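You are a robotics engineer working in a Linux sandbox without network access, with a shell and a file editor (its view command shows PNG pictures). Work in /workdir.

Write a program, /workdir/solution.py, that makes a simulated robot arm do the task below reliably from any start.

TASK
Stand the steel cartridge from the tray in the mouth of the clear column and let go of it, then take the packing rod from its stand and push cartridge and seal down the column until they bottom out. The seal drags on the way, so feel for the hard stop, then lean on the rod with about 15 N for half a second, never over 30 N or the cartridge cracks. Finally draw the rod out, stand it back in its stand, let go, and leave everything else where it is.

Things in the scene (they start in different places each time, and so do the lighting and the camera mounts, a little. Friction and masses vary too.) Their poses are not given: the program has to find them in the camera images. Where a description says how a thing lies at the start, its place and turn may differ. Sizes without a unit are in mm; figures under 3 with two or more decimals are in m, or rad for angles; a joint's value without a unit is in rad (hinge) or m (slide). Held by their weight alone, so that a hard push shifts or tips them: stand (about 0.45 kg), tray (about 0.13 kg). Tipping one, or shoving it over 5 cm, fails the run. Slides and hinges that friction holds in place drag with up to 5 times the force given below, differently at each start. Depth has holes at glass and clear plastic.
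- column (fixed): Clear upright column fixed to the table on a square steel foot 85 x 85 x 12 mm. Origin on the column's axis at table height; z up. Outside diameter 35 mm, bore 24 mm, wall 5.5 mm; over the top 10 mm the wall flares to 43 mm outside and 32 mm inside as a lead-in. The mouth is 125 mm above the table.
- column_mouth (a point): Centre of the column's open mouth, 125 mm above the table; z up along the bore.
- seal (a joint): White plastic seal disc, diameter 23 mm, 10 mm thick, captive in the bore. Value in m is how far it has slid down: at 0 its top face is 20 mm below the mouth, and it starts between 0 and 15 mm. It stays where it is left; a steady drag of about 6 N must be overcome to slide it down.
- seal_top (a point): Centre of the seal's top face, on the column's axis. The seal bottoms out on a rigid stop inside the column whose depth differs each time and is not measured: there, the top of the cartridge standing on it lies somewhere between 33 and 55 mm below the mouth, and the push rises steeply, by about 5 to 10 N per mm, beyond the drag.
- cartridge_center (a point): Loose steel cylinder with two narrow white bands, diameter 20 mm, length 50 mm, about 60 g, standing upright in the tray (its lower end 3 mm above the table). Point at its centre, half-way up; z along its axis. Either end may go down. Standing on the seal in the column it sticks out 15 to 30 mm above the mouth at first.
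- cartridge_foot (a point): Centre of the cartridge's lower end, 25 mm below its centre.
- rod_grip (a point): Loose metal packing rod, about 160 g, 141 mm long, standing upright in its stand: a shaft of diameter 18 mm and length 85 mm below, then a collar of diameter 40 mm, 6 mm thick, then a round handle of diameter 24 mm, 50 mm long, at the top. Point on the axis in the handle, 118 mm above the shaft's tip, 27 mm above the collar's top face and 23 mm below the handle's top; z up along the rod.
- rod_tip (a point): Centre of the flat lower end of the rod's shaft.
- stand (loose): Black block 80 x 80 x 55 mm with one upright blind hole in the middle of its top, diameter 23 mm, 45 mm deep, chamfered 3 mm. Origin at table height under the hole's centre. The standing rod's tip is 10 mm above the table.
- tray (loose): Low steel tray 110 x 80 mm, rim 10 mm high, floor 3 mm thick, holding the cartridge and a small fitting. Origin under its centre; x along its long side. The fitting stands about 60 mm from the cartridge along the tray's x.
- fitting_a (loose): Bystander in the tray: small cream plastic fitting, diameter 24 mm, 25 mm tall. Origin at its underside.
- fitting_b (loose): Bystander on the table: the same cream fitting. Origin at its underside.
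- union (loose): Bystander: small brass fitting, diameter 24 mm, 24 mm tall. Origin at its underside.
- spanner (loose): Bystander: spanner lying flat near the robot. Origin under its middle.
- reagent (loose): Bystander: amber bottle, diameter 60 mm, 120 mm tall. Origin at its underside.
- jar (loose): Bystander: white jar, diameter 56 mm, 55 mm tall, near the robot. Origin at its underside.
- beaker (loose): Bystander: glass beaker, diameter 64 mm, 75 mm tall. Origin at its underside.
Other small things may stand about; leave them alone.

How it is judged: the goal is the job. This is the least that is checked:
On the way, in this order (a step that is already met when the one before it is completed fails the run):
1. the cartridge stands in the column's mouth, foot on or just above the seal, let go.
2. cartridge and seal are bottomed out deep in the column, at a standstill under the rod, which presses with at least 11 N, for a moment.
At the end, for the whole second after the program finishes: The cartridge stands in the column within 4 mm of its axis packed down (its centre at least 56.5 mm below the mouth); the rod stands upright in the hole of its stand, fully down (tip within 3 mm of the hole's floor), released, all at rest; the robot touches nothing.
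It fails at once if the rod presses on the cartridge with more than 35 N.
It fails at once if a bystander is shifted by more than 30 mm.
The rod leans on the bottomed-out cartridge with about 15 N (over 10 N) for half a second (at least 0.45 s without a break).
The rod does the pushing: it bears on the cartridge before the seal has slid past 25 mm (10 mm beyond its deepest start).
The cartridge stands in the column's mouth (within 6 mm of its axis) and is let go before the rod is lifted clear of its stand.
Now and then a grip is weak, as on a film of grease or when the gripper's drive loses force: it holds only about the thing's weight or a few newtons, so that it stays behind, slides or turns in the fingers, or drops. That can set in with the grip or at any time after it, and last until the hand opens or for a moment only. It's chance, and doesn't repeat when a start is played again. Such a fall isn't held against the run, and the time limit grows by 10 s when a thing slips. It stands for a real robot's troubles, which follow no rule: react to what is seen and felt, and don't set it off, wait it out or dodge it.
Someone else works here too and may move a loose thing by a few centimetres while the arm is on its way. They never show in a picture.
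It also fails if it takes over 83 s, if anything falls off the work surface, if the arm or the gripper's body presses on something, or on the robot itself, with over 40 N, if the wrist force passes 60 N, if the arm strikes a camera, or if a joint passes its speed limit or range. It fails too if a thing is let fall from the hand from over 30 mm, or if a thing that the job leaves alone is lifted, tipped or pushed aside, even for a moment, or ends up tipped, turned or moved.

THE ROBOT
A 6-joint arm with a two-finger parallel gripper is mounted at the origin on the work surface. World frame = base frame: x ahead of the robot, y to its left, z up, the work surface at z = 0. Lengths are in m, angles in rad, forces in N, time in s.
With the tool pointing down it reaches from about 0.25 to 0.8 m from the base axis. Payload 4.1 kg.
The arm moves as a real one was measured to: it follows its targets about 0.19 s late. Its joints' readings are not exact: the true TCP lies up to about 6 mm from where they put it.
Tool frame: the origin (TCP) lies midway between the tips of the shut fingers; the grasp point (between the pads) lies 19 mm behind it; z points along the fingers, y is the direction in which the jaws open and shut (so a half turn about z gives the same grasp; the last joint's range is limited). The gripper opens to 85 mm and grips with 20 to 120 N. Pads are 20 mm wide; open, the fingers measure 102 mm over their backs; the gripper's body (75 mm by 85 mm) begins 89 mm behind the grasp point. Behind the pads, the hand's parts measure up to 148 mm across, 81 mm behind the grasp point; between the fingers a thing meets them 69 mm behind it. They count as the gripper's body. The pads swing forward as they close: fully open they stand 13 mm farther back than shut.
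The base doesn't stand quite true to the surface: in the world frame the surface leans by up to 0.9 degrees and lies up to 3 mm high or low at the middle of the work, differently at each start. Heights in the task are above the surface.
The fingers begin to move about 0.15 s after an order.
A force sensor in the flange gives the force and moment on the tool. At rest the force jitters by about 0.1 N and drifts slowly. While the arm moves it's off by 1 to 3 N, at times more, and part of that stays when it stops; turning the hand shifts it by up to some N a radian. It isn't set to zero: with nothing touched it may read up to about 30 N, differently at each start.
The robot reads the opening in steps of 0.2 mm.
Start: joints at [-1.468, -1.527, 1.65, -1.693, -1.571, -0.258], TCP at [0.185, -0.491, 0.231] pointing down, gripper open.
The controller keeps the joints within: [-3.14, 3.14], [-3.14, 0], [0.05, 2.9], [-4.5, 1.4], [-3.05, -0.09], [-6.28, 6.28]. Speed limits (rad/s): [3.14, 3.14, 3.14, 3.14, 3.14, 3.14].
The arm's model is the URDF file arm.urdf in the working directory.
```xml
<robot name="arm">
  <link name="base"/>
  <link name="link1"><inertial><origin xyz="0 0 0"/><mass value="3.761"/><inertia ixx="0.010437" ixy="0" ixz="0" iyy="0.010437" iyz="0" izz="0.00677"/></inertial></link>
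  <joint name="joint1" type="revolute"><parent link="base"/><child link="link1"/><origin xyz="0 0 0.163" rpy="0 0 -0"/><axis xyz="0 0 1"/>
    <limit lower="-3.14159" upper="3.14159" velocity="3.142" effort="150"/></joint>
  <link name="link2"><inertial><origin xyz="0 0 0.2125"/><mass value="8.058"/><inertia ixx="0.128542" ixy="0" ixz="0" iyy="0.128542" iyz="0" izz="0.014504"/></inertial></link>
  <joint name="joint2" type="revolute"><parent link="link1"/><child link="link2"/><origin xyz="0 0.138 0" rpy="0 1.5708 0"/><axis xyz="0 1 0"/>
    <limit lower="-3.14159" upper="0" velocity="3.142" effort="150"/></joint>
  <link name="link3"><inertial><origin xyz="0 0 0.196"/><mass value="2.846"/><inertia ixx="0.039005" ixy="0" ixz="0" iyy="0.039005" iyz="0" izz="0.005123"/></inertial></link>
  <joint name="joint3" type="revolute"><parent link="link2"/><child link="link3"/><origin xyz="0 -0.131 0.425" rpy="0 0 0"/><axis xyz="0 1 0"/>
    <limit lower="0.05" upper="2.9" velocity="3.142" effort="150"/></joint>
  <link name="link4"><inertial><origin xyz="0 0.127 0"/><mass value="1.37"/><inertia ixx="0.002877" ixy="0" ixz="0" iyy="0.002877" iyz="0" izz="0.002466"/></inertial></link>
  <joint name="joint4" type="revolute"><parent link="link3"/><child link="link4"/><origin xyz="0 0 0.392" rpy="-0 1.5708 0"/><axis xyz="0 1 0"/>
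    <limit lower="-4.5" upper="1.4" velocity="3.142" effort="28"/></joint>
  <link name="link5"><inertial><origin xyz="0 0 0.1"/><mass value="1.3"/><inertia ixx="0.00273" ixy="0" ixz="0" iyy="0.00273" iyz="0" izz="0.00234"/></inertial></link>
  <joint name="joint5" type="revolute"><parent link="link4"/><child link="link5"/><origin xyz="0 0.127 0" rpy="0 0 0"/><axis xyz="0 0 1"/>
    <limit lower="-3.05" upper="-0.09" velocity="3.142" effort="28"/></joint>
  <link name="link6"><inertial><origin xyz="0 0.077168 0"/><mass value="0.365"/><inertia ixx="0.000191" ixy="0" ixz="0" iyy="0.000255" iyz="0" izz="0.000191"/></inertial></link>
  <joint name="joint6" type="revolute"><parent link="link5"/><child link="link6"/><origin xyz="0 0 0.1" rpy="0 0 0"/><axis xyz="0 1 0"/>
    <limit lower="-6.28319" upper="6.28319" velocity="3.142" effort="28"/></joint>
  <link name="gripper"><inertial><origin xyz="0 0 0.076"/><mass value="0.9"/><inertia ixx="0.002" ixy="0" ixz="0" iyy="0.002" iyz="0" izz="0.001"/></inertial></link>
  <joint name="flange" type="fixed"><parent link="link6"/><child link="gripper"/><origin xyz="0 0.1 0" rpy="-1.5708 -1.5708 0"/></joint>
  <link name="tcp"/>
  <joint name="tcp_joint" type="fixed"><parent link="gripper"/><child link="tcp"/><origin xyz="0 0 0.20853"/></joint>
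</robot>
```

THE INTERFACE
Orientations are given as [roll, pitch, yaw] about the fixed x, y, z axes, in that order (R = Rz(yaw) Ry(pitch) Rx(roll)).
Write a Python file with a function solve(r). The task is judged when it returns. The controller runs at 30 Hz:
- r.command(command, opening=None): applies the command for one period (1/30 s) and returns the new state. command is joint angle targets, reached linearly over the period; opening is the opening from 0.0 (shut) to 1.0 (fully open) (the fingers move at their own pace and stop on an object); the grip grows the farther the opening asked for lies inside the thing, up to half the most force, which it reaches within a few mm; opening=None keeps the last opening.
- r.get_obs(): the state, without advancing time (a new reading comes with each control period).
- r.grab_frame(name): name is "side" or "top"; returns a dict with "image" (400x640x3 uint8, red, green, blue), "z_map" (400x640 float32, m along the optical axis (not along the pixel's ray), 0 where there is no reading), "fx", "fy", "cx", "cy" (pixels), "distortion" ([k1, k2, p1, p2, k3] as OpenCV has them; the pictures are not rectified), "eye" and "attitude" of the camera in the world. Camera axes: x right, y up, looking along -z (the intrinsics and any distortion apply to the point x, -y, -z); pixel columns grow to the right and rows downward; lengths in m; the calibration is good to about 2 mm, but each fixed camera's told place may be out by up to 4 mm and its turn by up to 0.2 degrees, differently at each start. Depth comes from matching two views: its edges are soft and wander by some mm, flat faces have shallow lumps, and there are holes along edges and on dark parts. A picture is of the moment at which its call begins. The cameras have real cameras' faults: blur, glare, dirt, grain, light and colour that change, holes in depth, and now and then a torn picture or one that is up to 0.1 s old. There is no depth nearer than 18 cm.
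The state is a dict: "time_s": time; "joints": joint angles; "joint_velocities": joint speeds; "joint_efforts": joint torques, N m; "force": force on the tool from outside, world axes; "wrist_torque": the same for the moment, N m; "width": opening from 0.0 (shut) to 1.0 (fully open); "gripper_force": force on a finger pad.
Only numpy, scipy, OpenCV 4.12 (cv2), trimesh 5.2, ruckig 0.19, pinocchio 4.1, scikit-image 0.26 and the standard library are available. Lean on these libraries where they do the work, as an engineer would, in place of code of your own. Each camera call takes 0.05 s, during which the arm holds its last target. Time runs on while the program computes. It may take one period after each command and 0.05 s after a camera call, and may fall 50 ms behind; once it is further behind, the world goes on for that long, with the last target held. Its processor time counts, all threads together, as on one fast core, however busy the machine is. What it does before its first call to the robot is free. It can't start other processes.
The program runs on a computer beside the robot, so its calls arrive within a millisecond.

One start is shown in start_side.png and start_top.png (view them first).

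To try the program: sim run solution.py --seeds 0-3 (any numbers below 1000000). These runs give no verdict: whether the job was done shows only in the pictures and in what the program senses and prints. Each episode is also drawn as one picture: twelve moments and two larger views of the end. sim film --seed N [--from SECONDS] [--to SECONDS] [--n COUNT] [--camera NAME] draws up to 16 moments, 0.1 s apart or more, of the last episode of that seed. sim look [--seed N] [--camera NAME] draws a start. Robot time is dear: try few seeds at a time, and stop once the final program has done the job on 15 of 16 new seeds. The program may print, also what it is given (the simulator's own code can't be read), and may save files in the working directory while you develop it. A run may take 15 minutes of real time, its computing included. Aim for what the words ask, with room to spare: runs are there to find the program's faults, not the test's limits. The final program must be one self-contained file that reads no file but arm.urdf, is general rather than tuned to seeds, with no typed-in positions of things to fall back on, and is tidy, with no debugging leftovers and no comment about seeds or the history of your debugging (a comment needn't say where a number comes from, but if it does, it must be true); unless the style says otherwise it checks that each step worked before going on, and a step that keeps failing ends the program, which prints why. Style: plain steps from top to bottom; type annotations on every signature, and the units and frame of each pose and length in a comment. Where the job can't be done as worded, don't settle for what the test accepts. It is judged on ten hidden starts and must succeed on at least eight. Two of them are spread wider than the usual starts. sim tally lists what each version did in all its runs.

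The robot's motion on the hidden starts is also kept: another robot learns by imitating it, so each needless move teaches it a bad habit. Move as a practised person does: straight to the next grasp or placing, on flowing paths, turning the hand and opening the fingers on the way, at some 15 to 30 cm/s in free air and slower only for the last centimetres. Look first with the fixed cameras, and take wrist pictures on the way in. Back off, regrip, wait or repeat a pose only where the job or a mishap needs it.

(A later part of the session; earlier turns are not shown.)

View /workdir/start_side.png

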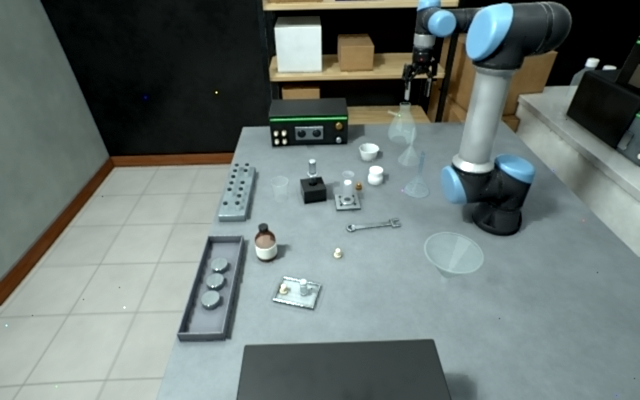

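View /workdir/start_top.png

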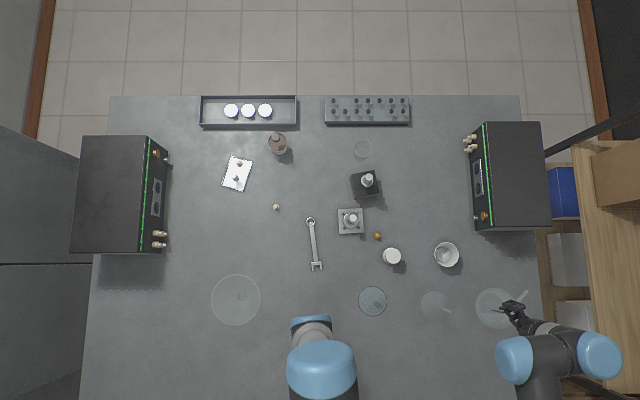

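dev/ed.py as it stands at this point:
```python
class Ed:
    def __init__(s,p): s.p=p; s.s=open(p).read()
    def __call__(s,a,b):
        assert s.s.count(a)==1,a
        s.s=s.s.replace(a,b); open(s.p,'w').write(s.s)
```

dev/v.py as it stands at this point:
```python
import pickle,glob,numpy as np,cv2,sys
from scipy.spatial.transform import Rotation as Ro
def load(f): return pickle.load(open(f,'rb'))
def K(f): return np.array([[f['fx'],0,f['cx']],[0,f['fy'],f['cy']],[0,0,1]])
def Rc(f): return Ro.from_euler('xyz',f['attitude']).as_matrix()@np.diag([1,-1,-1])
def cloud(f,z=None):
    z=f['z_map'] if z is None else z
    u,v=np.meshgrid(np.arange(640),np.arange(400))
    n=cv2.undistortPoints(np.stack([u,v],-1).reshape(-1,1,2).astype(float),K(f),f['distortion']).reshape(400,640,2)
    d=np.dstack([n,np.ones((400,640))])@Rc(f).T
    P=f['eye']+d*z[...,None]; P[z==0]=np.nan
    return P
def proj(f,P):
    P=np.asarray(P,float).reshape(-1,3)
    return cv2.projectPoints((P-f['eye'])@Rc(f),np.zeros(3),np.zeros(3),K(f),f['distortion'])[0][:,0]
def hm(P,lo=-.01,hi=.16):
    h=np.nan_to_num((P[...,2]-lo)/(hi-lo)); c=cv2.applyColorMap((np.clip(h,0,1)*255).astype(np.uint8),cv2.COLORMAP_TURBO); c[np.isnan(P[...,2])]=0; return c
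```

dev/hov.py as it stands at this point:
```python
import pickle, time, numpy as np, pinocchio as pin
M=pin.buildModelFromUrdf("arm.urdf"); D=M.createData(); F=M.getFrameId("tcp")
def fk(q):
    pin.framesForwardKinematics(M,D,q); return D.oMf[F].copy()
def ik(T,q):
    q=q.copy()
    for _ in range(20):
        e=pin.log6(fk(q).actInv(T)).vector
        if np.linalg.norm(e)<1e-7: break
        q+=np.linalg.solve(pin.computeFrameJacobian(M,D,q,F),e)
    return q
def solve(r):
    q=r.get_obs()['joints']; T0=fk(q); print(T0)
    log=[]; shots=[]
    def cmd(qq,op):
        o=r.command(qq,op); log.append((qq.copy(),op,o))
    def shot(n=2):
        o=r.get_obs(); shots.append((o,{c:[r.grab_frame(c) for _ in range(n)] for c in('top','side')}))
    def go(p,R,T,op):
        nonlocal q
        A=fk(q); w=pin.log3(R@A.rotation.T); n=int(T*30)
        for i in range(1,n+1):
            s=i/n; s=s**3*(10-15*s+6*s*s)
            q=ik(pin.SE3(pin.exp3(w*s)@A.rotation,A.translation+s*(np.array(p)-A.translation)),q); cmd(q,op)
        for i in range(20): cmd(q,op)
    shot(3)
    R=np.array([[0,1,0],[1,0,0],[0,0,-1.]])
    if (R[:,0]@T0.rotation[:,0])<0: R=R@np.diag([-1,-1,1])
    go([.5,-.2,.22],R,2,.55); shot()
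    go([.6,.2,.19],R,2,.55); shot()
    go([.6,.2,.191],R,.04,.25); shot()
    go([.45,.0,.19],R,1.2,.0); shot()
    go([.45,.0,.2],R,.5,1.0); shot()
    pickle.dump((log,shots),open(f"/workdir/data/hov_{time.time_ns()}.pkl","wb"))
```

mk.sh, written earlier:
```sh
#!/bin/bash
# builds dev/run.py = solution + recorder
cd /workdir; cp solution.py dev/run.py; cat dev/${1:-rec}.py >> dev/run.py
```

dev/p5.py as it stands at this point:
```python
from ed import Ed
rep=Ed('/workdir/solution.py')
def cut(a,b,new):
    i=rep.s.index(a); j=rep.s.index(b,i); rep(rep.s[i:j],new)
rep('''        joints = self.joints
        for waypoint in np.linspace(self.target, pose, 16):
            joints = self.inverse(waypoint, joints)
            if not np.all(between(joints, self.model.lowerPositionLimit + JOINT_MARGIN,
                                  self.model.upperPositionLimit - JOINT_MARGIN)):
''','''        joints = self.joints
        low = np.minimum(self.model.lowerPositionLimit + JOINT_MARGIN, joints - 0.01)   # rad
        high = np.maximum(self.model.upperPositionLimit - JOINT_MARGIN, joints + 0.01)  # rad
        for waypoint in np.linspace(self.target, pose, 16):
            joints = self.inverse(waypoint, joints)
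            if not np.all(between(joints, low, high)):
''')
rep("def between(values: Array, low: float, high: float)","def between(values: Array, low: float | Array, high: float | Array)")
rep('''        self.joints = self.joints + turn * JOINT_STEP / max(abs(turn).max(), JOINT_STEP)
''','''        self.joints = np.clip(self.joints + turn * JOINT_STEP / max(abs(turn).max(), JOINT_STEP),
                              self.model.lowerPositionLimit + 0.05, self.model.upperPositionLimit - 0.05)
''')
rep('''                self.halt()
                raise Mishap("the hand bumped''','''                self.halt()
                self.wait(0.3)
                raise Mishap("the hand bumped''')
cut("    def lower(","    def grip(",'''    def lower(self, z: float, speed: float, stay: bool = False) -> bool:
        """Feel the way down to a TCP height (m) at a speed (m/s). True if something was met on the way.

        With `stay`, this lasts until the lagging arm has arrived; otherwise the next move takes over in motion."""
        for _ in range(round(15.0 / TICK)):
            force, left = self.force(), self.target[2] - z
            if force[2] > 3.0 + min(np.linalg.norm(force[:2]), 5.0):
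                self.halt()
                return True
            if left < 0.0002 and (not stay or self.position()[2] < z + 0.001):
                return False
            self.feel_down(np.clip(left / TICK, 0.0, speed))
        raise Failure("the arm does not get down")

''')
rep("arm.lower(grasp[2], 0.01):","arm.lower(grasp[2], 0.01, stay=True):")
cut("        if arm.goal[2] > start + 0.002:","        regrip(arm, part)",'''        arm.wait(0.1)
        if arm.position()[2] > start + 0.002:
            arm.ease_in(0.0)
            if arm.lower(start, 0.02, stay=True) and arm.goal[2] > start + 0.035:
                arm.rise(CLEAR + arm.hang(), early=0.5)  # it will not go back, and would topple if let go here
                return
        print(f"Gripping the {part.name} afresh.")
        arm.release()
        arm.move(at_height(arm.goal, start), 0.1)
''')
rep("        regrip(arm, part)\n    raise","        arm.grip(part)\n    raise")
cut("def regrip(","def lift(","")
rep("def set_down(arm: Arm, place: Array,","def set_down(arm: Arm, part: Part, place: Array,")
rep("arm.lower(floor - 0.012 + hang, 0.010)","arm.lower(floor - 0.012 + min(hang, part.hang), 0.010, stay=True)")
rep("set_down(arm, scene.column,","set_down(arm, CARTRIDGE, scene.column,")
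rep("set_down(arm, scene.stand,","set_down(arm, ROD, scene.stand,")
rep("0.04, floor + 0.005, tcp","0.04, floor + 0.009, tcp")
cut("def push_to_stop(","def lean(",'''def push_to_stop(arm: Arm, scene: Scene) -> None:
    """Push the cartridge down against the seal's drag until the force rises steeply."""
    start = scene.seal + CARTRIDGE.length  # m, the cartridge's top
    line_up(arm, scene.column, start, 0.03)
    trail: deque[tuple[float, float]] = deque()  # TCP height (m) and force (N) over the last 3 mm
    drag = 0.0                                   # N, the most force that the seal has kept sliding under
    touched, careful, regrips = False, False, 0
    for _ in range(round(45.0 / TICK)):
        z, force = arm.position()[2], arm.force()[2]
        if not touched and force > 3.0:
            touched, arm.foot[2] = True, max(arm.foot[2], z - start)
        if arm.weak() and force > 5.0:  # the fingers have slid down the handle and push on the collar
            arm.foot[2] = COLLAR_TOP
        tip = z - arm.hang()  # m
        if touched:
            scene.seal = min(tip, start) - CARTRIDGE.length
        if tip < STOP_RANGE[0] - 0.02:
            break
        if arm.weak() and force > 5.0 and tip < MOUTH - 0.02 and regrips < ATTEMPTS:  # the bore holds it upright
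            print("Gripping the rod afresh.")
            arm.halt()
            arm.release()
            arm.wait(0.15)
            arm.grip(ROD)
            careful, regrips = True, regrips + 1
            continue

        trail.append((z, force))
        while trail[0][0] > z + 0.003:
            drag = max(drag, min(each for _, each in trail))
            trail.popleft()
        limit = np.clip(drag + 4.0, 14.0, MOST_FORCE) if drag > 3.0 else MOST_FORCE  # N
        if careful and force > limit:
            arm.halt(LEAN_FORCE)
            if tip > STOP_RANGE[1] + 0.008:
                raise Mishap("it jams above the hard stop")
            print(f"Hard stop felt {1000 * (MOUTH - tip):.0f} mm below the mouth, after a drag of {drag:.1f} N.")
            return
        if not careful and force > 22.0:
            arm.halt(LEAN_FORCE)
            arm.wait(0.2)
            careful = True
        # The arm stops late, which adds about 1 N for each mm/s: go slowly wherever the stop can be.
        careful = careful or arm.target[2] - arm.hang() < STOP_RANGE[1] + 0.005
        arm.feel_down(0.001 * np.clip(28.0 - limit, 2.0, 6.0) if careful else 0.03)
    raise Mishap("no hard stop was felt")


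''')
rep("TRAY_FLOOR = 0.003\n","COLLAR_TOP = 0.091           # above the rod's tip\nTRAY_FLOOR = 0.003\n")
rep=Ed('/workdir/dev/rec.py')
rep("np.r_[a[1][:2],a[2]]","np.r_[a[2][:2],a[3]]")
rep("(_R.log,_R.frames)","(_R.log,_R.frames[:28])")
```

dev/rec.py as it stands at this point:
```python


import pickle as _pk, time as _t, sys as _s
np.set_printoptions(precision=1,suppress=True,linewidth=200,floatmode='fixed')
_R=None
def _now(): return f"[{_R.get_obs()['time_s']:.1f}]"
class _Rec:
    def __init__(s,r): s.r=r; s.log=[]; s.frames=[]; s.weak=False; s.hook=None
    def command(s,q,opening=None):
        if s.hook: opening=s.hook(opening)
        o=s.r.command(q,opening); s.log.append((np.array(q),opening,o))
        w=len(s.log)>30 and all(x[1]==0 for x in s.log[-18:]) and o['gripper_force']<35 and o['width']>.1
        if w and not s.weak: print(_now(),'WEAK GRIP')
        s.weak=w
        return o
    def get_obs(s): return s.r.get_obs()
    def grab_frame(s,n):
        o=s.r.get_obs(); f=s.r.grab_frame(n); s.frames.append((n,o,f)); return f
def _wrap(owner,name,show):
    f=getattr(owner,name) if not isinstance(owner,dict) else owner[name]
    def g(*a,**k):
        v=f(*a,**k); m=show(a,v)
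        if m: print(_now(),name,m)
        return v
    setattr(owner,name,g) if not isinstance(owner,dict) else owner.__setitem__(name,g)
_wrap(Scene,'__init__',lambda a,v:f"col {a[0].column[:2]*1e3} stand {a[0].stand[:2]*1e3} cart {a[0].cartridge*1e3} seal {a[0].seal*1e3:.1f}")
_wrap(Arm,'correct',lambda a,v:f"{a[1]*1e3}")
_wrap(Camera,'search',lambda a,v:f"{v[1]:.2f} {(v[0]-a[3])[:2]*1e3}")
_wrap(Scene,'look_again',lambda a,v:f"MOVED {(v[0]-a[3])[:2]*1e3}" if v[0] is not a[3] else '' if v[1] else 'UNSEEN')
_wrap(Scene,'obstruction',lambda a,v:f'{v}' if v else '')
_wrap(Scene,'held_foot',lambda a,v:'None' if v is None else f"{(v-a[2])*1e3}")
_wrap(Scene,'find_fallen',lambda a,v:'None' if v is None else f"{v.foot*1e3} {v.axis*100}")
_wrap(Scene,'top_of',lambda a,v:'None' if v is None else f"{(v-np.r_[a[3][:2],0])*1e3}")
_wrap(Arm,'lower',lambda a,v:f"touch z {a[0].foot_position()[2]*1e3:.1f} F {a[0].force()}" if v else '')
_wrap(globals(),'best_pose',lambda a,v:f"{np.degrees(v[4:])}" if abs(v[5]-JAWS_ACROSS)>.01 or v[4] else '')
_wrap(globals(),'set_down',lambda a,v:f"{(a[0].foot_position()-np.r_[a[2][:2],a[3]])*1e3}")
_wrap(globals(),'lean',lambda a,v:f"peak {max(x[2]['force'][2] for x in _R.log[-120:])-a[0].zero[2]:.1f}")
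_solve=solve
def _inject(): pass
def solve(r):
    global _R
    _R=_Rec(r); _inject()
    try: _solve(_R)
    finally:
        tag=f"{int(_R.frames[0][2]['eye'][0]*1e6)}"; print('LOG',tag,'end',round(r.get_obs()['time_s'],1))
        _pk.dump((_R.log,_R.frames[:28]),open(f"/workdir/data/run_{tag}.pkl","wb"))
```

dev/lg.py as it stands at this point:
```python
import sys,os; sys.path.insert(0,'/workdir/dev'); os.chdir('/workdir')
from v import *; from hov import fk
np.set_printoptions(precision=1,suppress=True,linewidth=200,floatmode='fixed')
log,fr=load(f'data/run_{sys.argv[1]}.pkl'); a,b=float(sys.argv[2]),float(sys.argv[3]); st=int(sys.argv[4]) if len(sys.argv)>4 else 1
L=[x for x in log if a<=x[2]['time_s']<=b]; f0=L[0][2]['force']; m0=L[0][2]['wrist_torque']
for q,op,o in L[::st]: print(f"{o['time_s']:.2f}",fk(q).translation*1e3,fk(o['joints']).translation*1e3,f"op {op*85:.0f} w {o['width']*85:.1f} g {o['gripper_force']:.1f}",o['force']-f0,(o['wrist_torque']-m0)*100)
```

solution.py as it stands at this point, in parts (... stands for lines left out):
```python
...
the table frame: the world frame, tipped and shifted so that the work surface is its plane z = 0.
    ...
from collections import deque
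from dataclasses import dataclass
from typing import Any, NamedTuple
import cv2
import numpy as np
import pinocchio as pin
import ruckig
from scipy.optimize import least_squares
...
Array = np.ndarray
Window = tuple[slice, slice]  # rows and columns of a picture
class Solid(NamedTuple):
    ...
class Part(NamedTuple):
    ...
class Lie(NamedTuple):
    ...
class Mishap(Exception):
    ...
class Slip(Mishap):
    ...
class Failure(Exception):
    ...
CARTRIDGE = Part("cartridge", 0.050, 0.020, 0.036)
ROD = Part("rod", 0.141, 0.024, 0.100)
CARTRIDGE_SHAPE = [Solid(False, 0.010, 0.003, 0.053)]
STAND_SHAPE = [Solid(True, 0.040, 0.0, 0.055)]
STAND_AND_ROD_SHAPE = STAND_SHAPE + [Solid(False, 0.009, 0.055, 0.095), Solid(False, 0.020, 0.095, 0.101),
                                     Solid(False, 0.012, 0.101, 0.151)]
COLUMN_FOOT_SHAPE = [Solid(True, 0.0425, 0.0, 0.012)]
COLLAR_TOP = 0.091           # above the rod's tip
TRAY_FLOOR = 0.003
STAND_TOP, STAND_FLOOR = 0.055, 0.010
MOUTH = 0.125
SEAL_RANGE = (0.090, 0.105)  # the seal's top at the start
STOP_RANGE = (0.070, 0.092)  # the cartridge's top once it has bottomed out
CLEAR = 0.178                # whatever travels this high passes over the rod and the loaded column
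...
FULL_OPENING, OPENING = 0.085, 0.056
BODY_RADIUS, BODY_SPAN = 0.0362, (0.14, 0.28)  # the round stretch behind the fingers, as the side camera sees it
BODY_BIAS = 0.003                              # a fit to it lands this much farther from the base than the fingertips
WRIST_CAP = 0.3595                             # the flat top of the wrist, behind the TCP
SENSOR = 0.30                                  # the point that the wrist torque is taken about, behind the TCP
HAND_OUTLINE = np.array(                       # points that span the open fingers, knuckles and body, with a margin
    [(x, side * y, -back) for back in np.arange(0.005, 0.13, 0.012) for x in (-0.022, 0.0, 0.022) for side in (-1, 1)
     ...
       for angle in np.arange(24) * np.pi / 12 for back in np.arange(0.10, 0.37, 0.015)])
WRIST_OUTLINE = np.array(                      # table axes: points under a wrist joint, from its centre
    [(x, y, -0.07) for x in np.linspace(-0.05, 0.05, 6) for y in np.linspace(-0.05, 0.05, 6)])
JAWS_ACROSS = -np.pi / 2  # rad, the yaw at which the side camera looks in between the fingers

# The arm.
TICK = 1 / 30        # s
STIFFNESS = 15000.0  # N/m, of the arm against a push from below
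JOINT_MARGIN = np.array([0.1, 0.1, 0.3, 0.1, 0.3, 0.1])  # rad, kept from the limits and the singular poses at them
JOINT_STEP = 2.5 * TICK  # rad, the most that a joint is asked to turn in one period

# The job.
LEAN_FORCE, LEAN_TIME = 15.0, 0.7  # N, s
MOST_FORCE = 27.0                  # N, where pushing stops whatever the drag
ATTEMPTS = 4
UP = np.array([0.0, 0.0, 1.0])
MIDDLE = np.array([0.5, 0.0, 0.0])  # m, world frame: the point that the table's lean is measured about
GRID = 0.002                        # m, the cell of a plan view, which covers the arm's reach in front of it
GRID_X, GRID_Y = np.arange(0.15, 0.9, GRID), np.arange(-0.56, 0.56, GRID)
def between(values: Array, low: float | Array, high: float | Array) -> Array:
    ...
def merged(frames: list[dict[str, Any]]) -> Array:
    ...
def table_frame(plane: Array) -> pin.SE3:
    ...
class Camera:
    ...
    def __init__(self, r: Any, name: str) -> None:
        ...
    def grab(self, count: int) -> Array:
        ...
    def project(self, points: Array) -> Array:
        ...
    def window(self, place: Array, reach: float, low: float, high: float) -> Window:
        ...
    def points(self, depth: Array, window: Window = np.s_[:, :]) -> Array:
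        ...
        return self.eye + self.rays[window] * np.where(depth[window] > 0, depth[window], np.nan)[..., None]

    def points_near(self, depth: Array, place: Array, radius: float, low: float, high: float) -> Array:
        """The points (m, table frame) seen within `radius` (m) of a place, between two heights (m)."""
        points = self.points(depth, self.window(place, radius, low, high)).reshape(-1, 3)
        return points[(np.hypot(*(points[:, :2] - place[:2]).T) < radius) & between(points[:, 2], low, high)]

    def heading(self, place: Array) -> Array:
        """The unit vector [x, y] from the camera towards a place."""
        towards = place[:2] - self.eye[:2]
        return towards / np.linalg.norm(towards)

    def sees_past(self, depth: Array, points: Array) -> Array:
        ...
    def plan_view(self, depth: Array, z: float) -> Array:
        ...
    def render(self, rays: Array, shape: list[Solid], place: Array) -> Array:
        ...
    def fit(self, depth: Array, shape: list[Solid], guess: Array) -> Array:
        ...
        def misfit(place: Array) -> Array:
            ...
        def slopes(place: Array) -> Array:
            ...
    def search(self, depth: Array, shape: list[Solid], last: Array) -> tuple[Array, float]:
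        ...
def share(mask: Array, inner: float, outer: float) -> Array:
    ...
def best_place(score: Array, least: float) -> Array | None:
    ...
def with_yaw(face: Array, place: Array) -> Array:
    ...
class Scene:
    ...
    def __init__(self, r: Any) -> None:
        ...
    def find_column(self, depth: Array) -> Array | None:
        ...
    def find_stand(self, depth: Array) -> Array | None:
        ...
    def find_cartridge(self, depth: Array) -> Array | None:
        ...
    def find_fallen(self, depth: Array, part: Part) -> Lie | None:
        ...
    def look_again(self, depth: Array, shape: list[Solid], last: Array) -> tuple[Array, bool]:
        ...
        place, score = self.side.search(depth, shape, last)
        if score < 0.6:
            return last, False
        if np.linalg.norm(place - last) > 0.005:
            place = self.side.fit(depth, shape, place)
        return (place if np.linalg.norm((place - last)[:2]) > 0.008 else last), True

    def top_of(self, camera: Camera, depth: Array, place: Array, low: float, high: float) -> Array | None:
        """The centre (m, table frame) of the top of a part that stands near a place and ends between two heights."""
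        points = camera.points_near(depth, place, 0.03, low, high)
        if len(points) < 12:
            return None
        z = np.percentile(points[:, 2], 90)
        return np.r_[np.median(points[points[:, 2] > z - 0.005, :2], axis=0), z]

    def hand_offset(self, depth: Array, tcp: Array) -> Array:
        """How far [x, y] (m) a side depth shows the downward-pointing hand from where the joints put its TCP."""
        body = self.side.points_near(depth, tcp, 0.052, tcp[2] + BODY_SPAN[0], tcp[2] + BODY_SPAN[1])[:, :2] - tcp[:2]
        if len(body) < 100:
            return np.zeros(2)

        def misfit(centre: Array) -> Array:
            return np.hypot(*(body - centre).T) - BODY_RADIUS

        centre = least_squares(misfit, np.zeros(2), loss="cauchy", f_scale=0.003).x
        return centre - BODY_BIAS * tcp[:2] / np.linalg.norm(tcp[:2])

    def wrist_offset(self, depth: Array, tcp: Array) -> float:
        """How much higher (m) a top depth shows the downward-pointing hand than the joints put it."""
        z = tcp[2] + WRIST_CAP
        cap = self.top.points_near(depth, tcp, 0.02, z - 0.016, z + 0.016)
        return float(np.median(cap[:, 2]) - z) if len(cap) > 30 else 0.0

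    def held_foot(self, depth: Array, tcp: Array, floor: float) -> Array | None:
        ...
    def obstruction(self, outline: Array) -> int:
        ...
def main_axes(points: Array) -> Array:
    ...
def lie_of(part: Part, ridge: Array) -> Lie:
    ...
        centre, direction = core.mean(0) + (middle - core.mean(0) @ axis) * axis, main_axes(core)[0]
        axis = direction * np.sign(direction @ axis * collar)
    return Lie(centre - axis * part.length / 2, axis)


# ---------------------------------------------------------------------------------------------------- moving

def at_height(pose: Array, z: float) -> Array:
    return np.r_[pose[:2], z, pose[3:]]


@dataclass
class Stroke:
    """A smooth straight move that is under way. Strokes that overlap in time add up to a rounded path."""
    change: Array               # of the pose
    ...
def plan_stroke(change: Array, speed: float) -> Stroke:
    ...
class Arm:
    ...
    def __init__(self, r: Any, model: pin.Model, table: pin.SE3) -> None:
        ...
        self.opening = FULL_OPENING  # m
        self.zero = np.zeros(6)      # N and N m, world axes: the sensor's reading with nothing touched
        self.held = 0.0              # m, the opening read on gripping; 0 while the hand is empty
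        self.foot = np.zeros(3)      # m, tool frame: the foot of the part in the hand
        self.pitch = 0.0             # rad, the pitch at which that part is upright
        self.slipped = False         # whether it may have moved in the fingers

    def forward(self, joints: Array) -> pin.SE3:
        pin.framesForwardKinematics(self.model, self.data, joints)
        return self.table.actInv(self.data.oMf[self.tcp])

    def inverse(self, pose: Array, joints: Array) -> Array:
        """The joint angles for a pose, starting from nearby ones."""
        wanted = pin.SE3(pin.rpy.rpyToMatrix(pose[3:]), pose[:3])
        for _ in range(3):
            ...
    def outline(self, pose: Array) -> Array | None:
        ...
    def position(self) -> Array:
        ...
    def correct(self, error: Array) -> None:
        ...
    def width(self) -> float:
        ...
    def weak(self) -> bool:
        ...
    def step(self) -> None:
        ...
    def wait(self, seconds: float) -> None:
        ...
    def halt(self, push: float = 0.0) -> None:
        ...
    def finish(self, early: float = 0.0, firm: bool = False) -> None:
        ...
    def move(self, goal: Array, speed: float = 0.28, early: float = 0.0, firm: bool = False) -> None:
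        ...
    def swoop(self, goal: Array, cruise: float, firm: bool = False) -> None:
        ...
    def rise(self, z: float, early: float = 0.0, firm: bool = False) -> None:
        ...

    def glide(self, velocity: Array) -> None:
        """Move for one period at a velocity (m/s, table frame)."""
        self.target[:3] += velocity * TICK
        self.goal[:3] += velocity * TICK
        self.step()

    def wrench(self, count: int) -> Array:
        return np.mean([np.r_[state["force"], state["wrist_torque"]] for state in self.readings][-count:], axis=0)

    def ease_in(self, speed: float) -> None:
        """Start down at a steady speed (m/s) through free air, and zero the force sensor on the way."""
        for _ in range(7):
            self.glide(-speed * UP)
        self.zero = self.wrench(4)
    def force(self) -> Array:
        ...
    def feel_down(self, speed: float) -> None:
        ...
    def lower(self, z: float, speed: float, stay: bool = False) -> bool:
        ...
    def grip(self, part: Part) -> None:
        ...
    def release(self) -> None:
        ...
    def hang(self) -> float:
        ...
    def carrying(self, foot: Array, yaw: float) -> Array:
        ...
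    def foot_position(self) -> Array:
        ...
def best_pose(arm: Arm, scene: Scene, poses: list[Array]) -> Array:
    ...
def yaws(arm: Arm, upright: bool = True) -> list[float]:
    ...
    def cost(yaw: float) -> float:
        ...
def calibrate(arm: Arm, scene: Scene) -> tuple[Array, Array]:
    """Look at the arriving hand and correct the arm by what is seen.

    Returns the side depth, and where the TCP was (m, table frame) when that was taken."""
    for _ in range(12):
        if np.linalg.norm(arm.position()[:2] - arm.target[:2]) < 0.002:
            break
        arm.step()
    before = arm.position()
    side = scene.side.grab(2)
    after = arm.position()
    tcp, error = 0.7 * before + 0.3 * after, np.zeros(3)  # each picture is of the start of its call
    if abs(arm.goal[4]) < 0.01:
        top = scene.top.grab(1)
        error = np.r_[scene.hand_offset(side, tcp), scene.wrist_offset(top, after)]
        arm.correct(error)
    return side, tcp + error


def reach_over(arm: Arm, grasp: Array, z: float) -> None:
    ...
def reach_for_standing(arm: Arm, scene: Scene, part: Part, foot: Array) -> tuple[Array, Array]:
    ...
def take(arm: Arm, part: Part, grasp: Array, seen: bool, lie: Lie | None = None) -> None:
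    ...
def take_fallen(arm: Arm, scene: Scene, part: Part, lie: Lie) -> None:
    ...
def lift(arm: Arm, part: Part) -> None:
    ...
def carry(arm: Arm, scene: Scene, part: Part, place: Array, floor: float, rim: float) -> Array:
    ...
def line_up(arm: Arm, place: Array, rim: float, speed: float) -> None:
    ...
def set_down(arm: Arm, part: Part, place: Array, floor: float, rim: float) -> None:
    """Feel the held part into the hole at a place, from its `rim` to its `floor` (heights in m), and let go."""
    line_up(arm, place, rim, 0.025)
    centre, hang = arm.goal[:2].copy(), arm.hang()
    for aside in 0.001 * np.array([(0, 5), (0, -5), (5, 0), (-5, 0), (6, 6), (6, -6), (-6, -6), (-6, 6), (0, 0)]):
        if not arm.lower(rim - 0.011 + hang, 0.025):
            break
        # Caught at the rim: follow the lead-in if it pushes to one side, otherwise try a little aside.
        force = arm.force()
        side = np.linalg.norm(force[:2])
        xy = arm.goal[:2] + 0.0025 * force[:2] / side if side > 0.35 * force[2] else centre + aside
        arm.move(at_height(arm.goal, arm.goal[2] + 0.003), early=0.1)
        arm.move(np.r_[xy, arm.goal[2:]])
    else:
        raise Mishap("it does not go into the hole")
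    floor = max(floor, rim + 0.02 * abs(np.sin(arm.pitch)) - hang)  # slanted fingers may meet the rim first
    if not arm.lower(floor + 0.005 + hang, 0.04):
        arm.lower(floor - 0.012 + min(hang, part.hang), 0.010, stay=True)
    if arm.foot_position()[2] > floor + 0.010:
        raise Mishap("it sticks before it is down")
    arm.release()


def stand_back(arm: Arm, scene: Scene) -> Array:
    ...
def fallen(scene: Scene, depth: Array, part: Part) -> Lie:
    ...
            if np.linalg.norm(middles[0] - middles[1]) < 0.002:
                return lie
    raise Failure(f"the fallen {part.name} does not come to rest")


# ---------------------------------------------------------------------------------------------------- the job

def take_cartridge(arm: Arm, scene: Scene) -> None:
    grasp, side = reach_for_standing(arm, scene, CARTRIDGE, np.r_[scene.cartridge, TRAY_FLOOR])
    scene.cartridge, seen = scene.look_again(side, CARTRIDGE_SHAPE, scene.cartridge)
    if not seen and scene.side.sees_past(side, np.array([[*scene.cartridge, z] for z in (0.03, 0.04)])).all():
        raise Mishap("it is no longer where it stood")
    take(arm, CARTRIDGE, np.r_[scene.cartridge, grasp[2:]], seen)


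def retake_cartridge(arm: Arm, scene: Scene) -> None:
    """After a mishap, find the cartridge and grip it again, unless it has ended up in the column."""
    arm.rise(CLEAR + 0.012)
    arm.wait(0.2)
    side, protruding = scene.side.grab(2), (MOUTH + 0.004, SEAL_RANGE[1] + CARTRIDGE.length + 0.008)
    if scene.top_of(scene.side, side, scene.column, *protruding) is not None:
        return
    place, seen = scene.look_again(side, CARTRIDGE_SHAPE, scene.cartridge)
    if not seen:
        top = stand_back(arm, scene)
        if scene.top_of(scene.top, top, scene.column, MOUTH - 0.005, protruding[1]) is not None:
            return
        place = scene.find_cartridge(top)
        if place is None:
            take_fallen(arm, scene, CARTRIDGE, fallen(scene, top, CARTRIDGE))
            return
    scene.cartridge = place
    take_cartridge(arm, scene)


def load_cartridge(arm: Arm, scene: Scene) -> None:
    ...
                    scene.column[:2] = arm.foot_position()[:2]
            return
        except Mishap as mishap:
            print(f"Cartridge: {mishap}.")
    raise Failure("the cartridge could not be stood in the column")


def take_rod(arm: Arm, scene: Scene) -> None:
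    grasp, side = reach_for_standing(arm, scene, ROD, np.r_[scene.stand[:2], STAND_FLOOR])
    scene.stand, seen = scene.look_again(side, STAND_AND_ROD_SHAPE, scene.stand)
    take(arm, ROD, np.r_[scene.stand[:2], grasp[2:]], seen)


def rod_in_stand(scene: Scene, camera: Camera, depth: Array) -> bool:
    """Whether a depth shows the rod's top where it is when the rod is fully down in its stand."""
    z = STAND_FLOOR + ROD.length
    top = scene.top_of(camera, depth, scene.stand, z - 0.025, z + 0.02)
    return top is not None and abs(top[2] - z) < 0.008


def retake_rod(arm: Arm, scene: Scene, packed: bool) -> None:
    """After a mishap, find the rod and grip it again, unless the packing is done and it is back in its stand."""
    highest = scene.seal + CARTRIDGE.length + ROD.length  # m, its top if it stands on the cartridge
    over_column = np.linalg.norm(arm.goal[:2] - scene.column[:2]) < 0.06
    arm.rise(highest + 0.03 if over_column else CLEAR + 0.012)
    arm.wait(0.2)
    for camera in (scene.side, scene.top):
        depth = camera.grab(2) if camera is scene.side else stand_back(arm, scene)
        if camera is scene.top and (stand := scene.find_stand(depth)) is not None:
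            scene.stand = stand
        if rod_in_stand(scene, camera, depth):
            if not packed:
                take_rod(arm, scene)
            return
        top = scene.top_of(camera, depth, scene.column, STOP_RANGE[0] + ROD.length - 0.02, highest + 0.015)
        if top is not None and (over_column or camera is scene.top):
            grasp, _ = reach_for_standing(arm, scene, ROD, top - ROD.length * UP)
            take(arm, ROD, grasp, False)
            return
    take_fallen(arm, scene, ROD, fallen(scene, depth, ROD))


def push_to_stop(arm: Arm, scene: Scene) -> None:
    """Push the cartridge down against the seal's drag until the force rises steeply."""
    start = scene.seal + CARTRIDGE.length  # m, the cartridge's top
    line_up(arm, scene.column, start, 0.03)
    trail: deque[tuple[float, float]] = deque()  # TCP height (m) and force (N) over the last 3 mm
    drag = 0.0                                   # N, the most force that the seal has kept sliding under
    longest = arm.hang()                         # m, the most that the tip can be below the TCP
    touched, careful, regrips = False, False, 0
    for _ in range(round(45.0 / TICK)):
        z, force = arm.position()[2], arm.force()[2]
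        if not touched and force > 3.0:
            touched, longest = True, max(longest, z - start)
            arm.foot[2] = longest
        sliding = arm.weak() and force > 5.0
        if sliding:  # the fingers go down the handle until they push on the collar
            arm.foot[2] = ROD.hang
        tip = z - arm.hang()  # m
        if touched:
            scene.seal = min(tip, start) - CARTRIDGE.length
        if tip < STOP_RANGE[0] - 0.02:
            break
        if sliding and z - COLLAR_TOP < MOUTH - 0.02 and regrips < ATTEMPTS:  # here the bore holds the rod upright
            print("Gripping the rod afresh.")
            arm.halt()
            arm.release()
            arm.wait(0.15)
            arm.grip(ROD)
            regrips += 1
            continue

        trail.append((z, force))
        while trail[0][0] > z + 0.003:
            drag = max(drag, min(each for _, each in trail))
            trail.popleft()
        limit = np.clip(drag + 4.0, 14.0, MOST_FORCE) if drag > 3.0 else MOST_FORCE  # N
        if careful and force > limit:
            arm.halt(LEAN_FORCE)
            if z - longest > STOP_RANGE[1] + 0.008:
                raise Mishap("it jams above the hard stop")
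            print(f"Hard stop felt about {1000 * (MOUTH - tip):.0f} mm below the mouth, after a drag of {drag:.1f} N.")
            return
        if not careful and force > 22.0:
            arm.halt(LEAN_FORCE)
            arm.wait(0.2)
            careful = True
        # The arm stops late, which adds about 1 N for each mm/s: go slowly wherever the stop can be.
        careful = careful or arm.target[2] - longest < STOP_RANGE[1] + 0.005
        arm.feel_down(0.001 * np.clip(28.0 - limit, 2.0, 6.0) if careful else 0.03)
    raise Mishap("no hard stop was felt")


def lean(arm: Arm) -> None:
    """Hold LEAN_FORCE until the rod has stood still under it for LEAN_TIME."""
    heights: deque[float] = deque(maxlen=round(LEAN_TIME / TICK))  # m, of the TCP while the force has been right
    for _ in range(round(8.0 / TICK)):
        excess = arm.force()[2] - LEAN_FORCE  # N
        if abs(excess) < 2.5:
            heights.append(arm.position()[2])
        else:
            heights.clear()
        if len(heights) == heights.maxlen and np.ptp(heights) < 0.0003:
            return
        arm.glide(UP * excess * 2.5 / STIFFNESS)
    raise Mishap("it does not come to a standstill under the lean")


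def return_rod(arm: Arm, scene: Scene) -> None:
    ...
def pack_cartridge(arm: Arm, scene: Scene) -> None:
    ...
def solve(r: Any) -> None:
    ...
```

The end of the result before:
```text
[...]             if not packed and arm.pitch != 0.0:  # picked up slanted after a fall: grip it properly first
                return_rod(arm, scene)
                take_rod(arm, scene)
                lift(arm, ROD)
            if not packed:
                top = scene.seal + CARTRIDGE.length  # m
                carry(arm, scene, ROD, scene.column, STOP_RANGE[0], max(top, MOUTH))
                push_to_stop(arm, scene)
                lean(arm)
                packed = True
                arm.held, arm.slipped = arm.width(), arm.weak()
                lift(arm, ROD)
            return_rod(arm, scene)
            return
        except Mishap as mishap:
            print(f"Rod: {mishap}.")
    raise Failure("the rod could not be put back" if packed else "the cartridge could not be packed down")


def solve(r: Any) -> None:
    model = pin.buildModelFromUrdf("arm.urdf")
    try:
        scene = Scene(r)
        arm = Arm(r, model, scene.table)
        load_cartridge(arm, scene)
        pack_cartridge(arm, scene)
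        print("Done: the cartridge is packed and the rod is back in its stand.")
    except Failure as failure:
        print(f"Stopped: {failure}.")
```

```bash
cd /workdir; cat > dev/p7.py <<'E'
from ed import Ed
rep=Ed('/workdir/solution.py')
i=rep.s.index("    def top_of("); j=rep.s.index("    def hand_offset(")
rep(rep.s[i:j],"")
rep("    def heading(self",'''    def top_of(self, depth: Array, place: Array, low: float, high: float) -> Array | None:
        """The top (m, table frame) of a part that stands near a place and ends between two heights (m)."""
        points = self.points_near(depth, place, 0.03, low, high)
        if len(points) < 12:
            return None
        z = np.percentile(points[:, 2], 90)
        return np.r_[np.median(points[points[:, 2] > z - 0.005, :2], axis=0), z]

    def heading(self''')
rep("scene.top_of(scene.side, side,","scene.side.top_of(side,")
rep("scene.top_of(scene.top, top,","scene.top.top_of(top,")
rep("scene.top_of(camera, depth, scene.stand","camera.top_of(depth, scene.stand")
rep("scene.top_of(camera, depth, scene.column","camera.top_of(depth, scene.column")
rep("drag + 4.0, 14.0, MOST_FORCE","drag + 4.0, LEAN_FORCE + 1.5, MOST_FORCE")
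rep("line_up(arm, scene.column, start, 0.03)","line_up(arm, scene.column, max(start, MOUTH), 0.03)")
rep("depth, tcp, 0.052,","depth, tcp, 0.056,")
rep("np.ptp(heights) < 0.0003","np.ptp(heights) < 0.0002")
rep("z = STAND_FLOOR + ROD.length\n","z = STAND_FLOOR + ROD.length  # m\n")
rep("        z = tcp[2] + WRIST_CAP\n","        z = tcp[2] + WRIST_CAP  # m\n")
rep('''def take_cartridge(arm: Arm, scene: Scene) -> None:
''','''def take_cartridge(arm: Arm, scene: Scene) -> None:
    """Grip the standing cartridge by its top, after a last look at where it is."""
''')
rep('''def take_rod(arm: Arm, scene: Scene) -> None:
''','''def take_rod(arm: Arm, scene: Scene) -> None:
    """Grip the rod in its stand by the handle, after a last look at where it is."""
''')
rep('''def at_height(pose: Array, z: float) -> Array:
''','''def at_height(pose: Array, z: float) -> Array:
    """A pose moved straight up or down to a height (m)."""
''')
rep('''    def forward(self, joints: Array) -> pin.SE3:
''','''    def forward(self, joints: Array) -> pin.SE3:
        """The tool frame in the table frame (m) for some joint angles."""
''')
rep('''    def wrench(self, count: int) -> Array:
''','''    def wrench(self, count: int) -> Array:
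        """The mean of the last readings of force and torque (N and N m, world axes)."""
''')
rep('''    side, protruding = scene.side.grab(2), (MOUTH + 0.004, SEAL_RANGE[1] + CARTRIDGE.length + 0.008)
    if scene.side.top_of(side, scene.column, *protruding) is not None:
''','''    side = scene.side.grab(2)
    highest = SEAL_RANGE[1] + CARTRIDGE.length + 0.008  # m, its top if it stands on the seal
    if scene.side.top_of(side, scene.column, MOUTH + 0.004, highest) is not None:
''')
rep("MOUTH - 0.005, protruding[1])","MOUTH - 0.005, highest)")
rep("    centre, hang = arm.goal[:2].copy(), arm.hang()\n","    centre, hang = arm.goal[:2].copy(), arm.hang()  # m\n")
rep=Ed('/workdir/dev/rec.py')
rep("_wrap(Scene,'top_of',lambda a,v:'None' if v is None else f\"{(v-np.r_[a[3][:2],0])","_wrap(Camera,'top_of',lambda a,v:'None' if v is None else f\"{(v-np.r_[a[2][:2],0])")
E
(cd dev; python p7.py); dev/mk.sh; sim run dev/run.py --seeds 22-25 | tee dev/out.txt
cat > dev/sp.py <<'E'
import sys,os; sys.path.insert(0,'/workdir/dev'); os.chdir('/workdir')
from v import *; from hov import fk
rows=[]
for f in sorted(glob.glob('data/run*'),key=os.path.getmtime)[-3:]:
    log,fr=load(f); t=np.array([o['time_s'] for *_,o in log]); P=np.array([fk(o['joints']).translation for *_,o in log]); F=np.array([o['force'][2] for *_,o in log])
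    v=np.linalg.norm(np.diff(P,axis=0),axis=1)/np.diff(t); im=np.full((330,1700,3),255,np.uint8)
    for s in range(35): cv2.line(im,(s*50,0),(s*50,330),(230,230,230))
    for y,c in((v,(255,0,0)),(P[1:,2],(0,150,0)),((F[1:]-F[0])/100+.02,(0,0,255))): cv2.polylines(im,[np.c_[t[1:]*50,320-y*1000].astype(np.int32)],False,c)
    rows.append(im)
cv2.imwrite('pics/sp.png',np.vstack(rows))
E
python dev/sp.py
```

View /workdir/pics/sp.png

```text
seed 22: ran (37.95 s, 0.3 s of it while the program computed)
  peaks (forces smoothed over 0.04 s; joint_speed as a share of its limit): {'wrist_N': 17.84, 'joint_speed': 0.24}
  printed:
    [0.6] __init__ col [ 601.9 -306.3] stand [519.1 291.5] cart [638.8  71.6] seal 103.9
    [4.3] correct [-4.1 -2.1  2.8]
    [4.3] search 0.84 [-0.0  4.5]
    [8.8] correct [ 1.5  1.7 -0.4]
    [8.8] held_foot None
    [10.8] lower touch z 104.0 F [-1.8  1.1  7.2]
    [11.1] set_down [ 0.0 -0.0 -0.1]
    [14.6] correct [ 0.4 -3.0  1.4]
    [14.6] search 0.83 [0.0 0.0]
    [16.1] WEAK GRIP
    Gripping the rod afresh.
    [21.1] correct [ 0.1  2.6 -1.5]
    [21.1] held_foot [ -0.2  -3.0 -92.9]
    Hard stop felt about 48 mm below the mouth, after a drag of 11.8 N.
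    [28.9] lean peak 19.5
    [32.6] correct [-0.1 -2.3  1.2]
    [32.6] held_foot [ -0.7  -2.1 -99.6]
    [32.6] search 0.92 [0.0 0.0]
    [35.3] lower touch z 10.0 F [-1.9 -0.3  8.3]
    [35.6] set_down [ 0.0  0.0 -0.2]
    [36.6] top_of [ -0.2   3.7 151.9]
    Done: the cartridge is packed and the rod is back in its stand.
    LOG 330163 end 36.6
seed 23: ran (35.03 s, 0.35 s of it while the program computed)
  peaks (forces smoothed over 0.04 s; joint_speed as a share of its limit): {'wrist_N': 18.71, 'joint_speed': 0.25}
  printed:
    [0.7] __init__ col [545.4 316.1] stand [ 654.4 -209.7] cart [589.9  60.9] seal 101.3
    [4.3] correct [-1.1 -5.0  1.9]
    [4.3] search 0.83 [0.0 0.0]
    [8.3] correct [ 1.3 -1.9 -0.4]
    [8.3] held_foot [  1.2   0.9 -33.8]
    [10.5] lower touch z 100.8 F [-0.8 -0.3  4.0]
    [10.8] set_down [ 0.2 -0.7 -0.7]
    [14.1] correct [ 0.5  2.0 -0.1]
    [14.1] search 0.92 [0.0 0.0]
    [19.1] correct [ 0.0 -1.4  0.6]
    [19.1] held_foot [  2.1  -2.8 -97.4]
    Hard stop felt about 46 mm below the mouth, after a drag of 12.9 N.
    [26.2] lean peak 20.9
    [29.7] correct [ 0.6  1.4 -0.6]
    [29.7] held_foot [  -1.0   -4.0 -100.0]
    [29.7] search 0.94 [0.0 0.0]
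    [32.4] lower touch z 10.3 F [-0.6  0.3  6.8]
    [32.7] set_down [ 0.5 -0.0  0.2]
    [33.7] top_of [  2.4   8.6 148.3]
    Done: the cartridge is packed and the rod is back in its stand.
    LOG 333391 end 33.7
seed 24: ran (34.25 s, 0.4 s of it while the program computed)
  peaks (forces smoothed over 0.04 s; joint_speed as a share of its limit): {'wrist_N': 17.97, 'joint_speed': 0.24}
  printed:
    [0.7] __init__ col [507.1 304.7] stand [ 673.0 -193.2] cart [661.1 126.4] seal 91.7
    [4.7] correct [-7.8  5.1  2.1]
    [4.7] search 0.83 [ 0.1 -4.3]
    [8.7] correct [ 1.4 -1.2  0.0]
    [8.7] held_foot [  0.4  -2.5 -35.7]
    [10.9] lower touch z 94.7 F [-1.8 -0.8  7.3]
    [11.2] set_down [-0.4  1.4  2.9]
    [14.5] correct [ 0.6  2.3 -0.4]
    [14.5] search 0.85 [0.0 0.0]
    [19.5] correct [ 0.2 -2.2  1.2]
    [19.5] held_foot [  2.4  -4.2 -95.0]
    Hard stop felt about 42 mm below the mouth, after a drag of 12.1 N.
    [25.4] lean peak 20.0
    [28.9] correct [-0.5  2.2 -1.1]
    [28.9] held_foot [  2.1  -2.2 -88.7]
    [28.9] search 0.94 [0.0 0.0]
    [31.6] lower touch z 8.9 F [-1.4  0.3  6.4]
    [31.9] set_down [ 0.0  0.0 -1.2]
    [33.0] top_of [ -0.5   3.8 146.7]
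    Done: the cartridge is packed and the rod is back in its stand.
    LOG 328361 end 33.0
seed 25: ran (29.69 s, 0.57 s of it while the program computed)
  peaks (forces smoothed over 0.04 s; joint_speed as a share of its limit): {'wrist_N': 18.08, 'joint_speed': 0.26}
  printed:
    [0.6] __init__ col [ 576.5 -113.3] stand [ 499.5 -327.9] cart [572.0 131.9] seal 96.9
    [4.4] correct [-7.4 -1.5  0.8]
    [4.4] search 0.82 [ 3.0 -0.1]
    [8.4] correct [-0.5  2.5 -0.3]
    [8.4] held_foot [  1.0  -3.3 -35.8]
    [10.5] lower touch z 98.2 F [-1.9  0.7  8.8]
    [10.8] set_down [ 0.0 -0.0  1.1]
    [13.0] correct [-0.6  1.3 -0.0]
    [13.0] search 0.89 [-3.9  0.2]
    [16.9] correct [ 1.6 -1.4 -0.4]
    [16.9] held_foot [  1.6  -4.6 -92.2]
    Hard stop felt about 35 mm below the mouth, after a drag of 12.6 N.
    [21.8] lean peak 20.1
    [24.1] correct [-0.7  1.3  0.4]
    [24.1] held_foot [ -2.5  -4.7 -95.3]
    [24.1] search 0.94 [-3.9  0.2]
    [26.8] lower touch z 9.9 F [-1.1  0.5  6.8]
    [27.1] set_down [ 0.0  0.0 -0.2]
    [28.1] top_of [ -1.4   4.9 148.8]
    Done: the cartridge is packed and the rod is back in its stand.
    LOG 339402 end 28.1
seed 22 drawn, picture: /workdir/pics/film_43_22.png
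seed 23 drawn, picture: /workdir/pics/film_43_23.png
seed 24 drawn, picture: /workdir/pics/film_43_24.png
seed 25 drawn, picture: /workdir/pics/film_43_25.png
4 run
```

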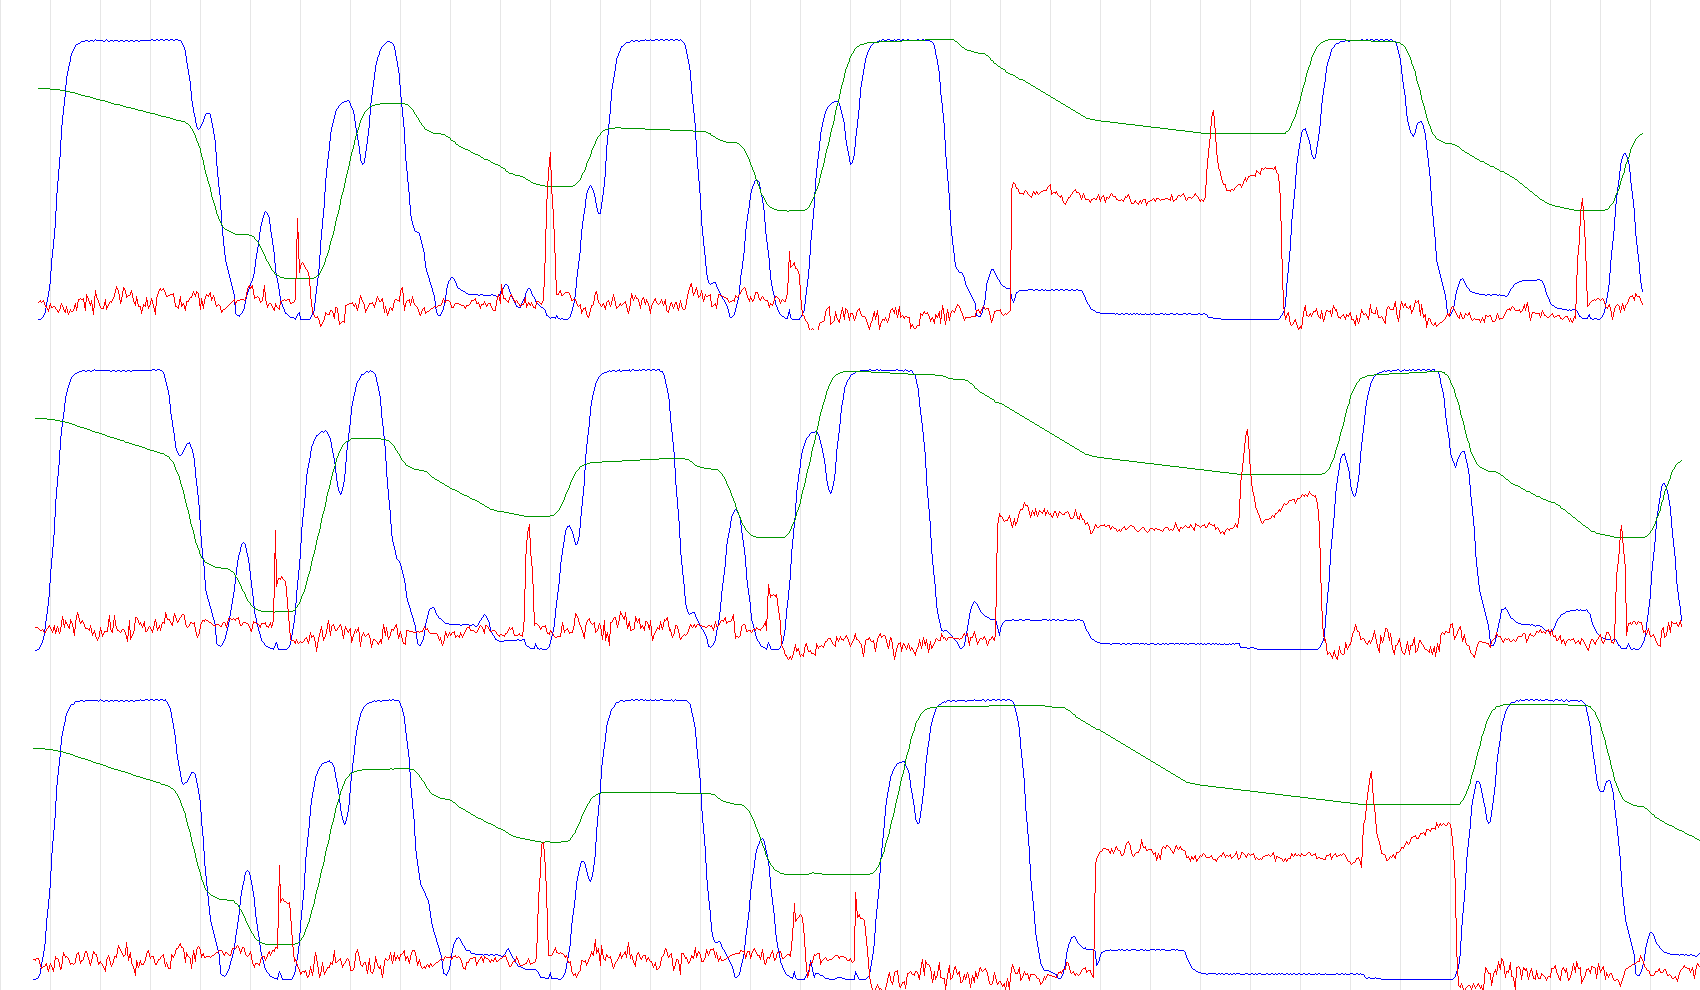

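```bash
cd /workdir; sed -i 's/^STIFFNESS = 15000.0 /STIFFNESS = 13000.0 /; s/if abs(excess) < 2.5:/if abs(excess) < 2.0:/' solution.py; awk 'length>120{print FNR}' solution.py; md5sum solution.py; sim run solution.py --seeds 100-103; sim run solution.py --seeds 104-107
```

```text
cb4db90abf4e3c0943532e00f20d820e  solution.py
seed 100: ran (30.25 s, 0.33 s of it while the program computed)
  peaks (forces smoothed over 0.04 s; joint_speed as a share of its limit): {'wrist_N': 18.22, 'joint_speed': 0.24}
  printed:
    Gripping the cartridge afresh.
    Hard stop felt about 43 mm below the mouth, after a drag of 12.7 N.
    Done: the cartridge is packed and the rod is back in its stand.
seed 101: ran (32.72 s, 0.37 s of it while the program computed)
  peaks (forces smoothed over 0.04 s; joint_speed as a share of its limit): {'wrist_N': 18.41, 'joint_speed': 0.28}
  printed:
    Gripping the cartridge afresh.
    Hard stop felt about 43 mm below the mouth, after a drag of 7.1 N.
    Done: the cartridge is packed and the rod is back in its stand.
seed 102: ran (30.84 s, 0.33 s of it while the program computed)
  peaks (forces smoothed over 0.04 s; joint_speed as a share of its limit): {'wrist_N': 18.46, 'joint_speed': 0.3}
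  printed:
    Hard stop felt about 33 mm below the mouth, after a drag of 8.6 N.
    Done: the cartridge is packed and the rod is back in its stand.
seed 103: ran (32.1 s, 0.18 s of it while the program computed)
  peaks (forces smoothed over 0.04 s; joint_speed as a share of its limit): {'wrist_N': 18.5, 'joint_speed': 0.26}
  printed:
    Hard stop felt about 52 mm below the mouth, after a drag of 11.8 N.
    Done: the cartridge is packed and the rod is back in its stand.
seed 100 drawn, picture: /workdir/pics/film_47_100.png
seed 101 drawn, picture: /workdir/pics/film_47_101.png
seed 102 drawn, picture: /workdir/pics/film_47_102.png
seed 103 drawn, picture: /workdir/pics/film_47_103.png
4 run
seed 104: ran (32.22 s, 0.28 s of it while the program computed)
  peaks (forces smoothed over 0.04 s; joint_speed as a share of its limit): {'wrist_N': 17.5, 'joint_speed': 0.24}
  printed:
    Hard stop felt about 47 mm below the mouth, after a drag of 6.8 N.
    Done: the cartridge is packed and the rod is back in its stand.
seed 105: ran (31.59 s, 0.31 s of it while the program computed)
  peaks (forces smoothed over 0.04 s; joint_speed as a share of its limit): {'wrist_N': 18.12, 'joint_speed': 0.28}
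  printed:
    Hard stop felt about 43 mm below the mouth, after a drag of 12.6 N.
    Done: the cartridge is packed and the rod is back in its stand.
seed 106: ran (31.0 s, 0.25 s of it while the program computed)
  peaks (forces smoothed over 0.04 s; joint_speed as a share of its limit): {'wrist_N': 18.31, 'joint_speed': 0.24}
  printed:
    Hard stop felt about 54 mm below the mouth, after a drag of 12.6 N.
    Done: the cartridge is packed and the rod is back in its stand.
seed 107: ran (34.37 s, 0.28 s of it while the program computed)
  peaks (forces smoothed over 0.04 s; joint_speed as a share of its limit): {'wrist_N': 18.17, 'joint_speed': 0.27}
  printed:
    Hard stop felt about 53 mm below the mouth, after a drag of 13.2 N.
    Done: the cartridge is packed and the rod is back in its stand.
seed 104 drawn, picture: /workdir/pics/film_51_104.png
seed 105 drawn, picture: /workdir/pics/film_51_105.png
seed 106 drawn, picture: /workdir/pics/film_51_106.png
seed 107 drawn, picture: /workdir/pics/film_51_107.png
4 run
```

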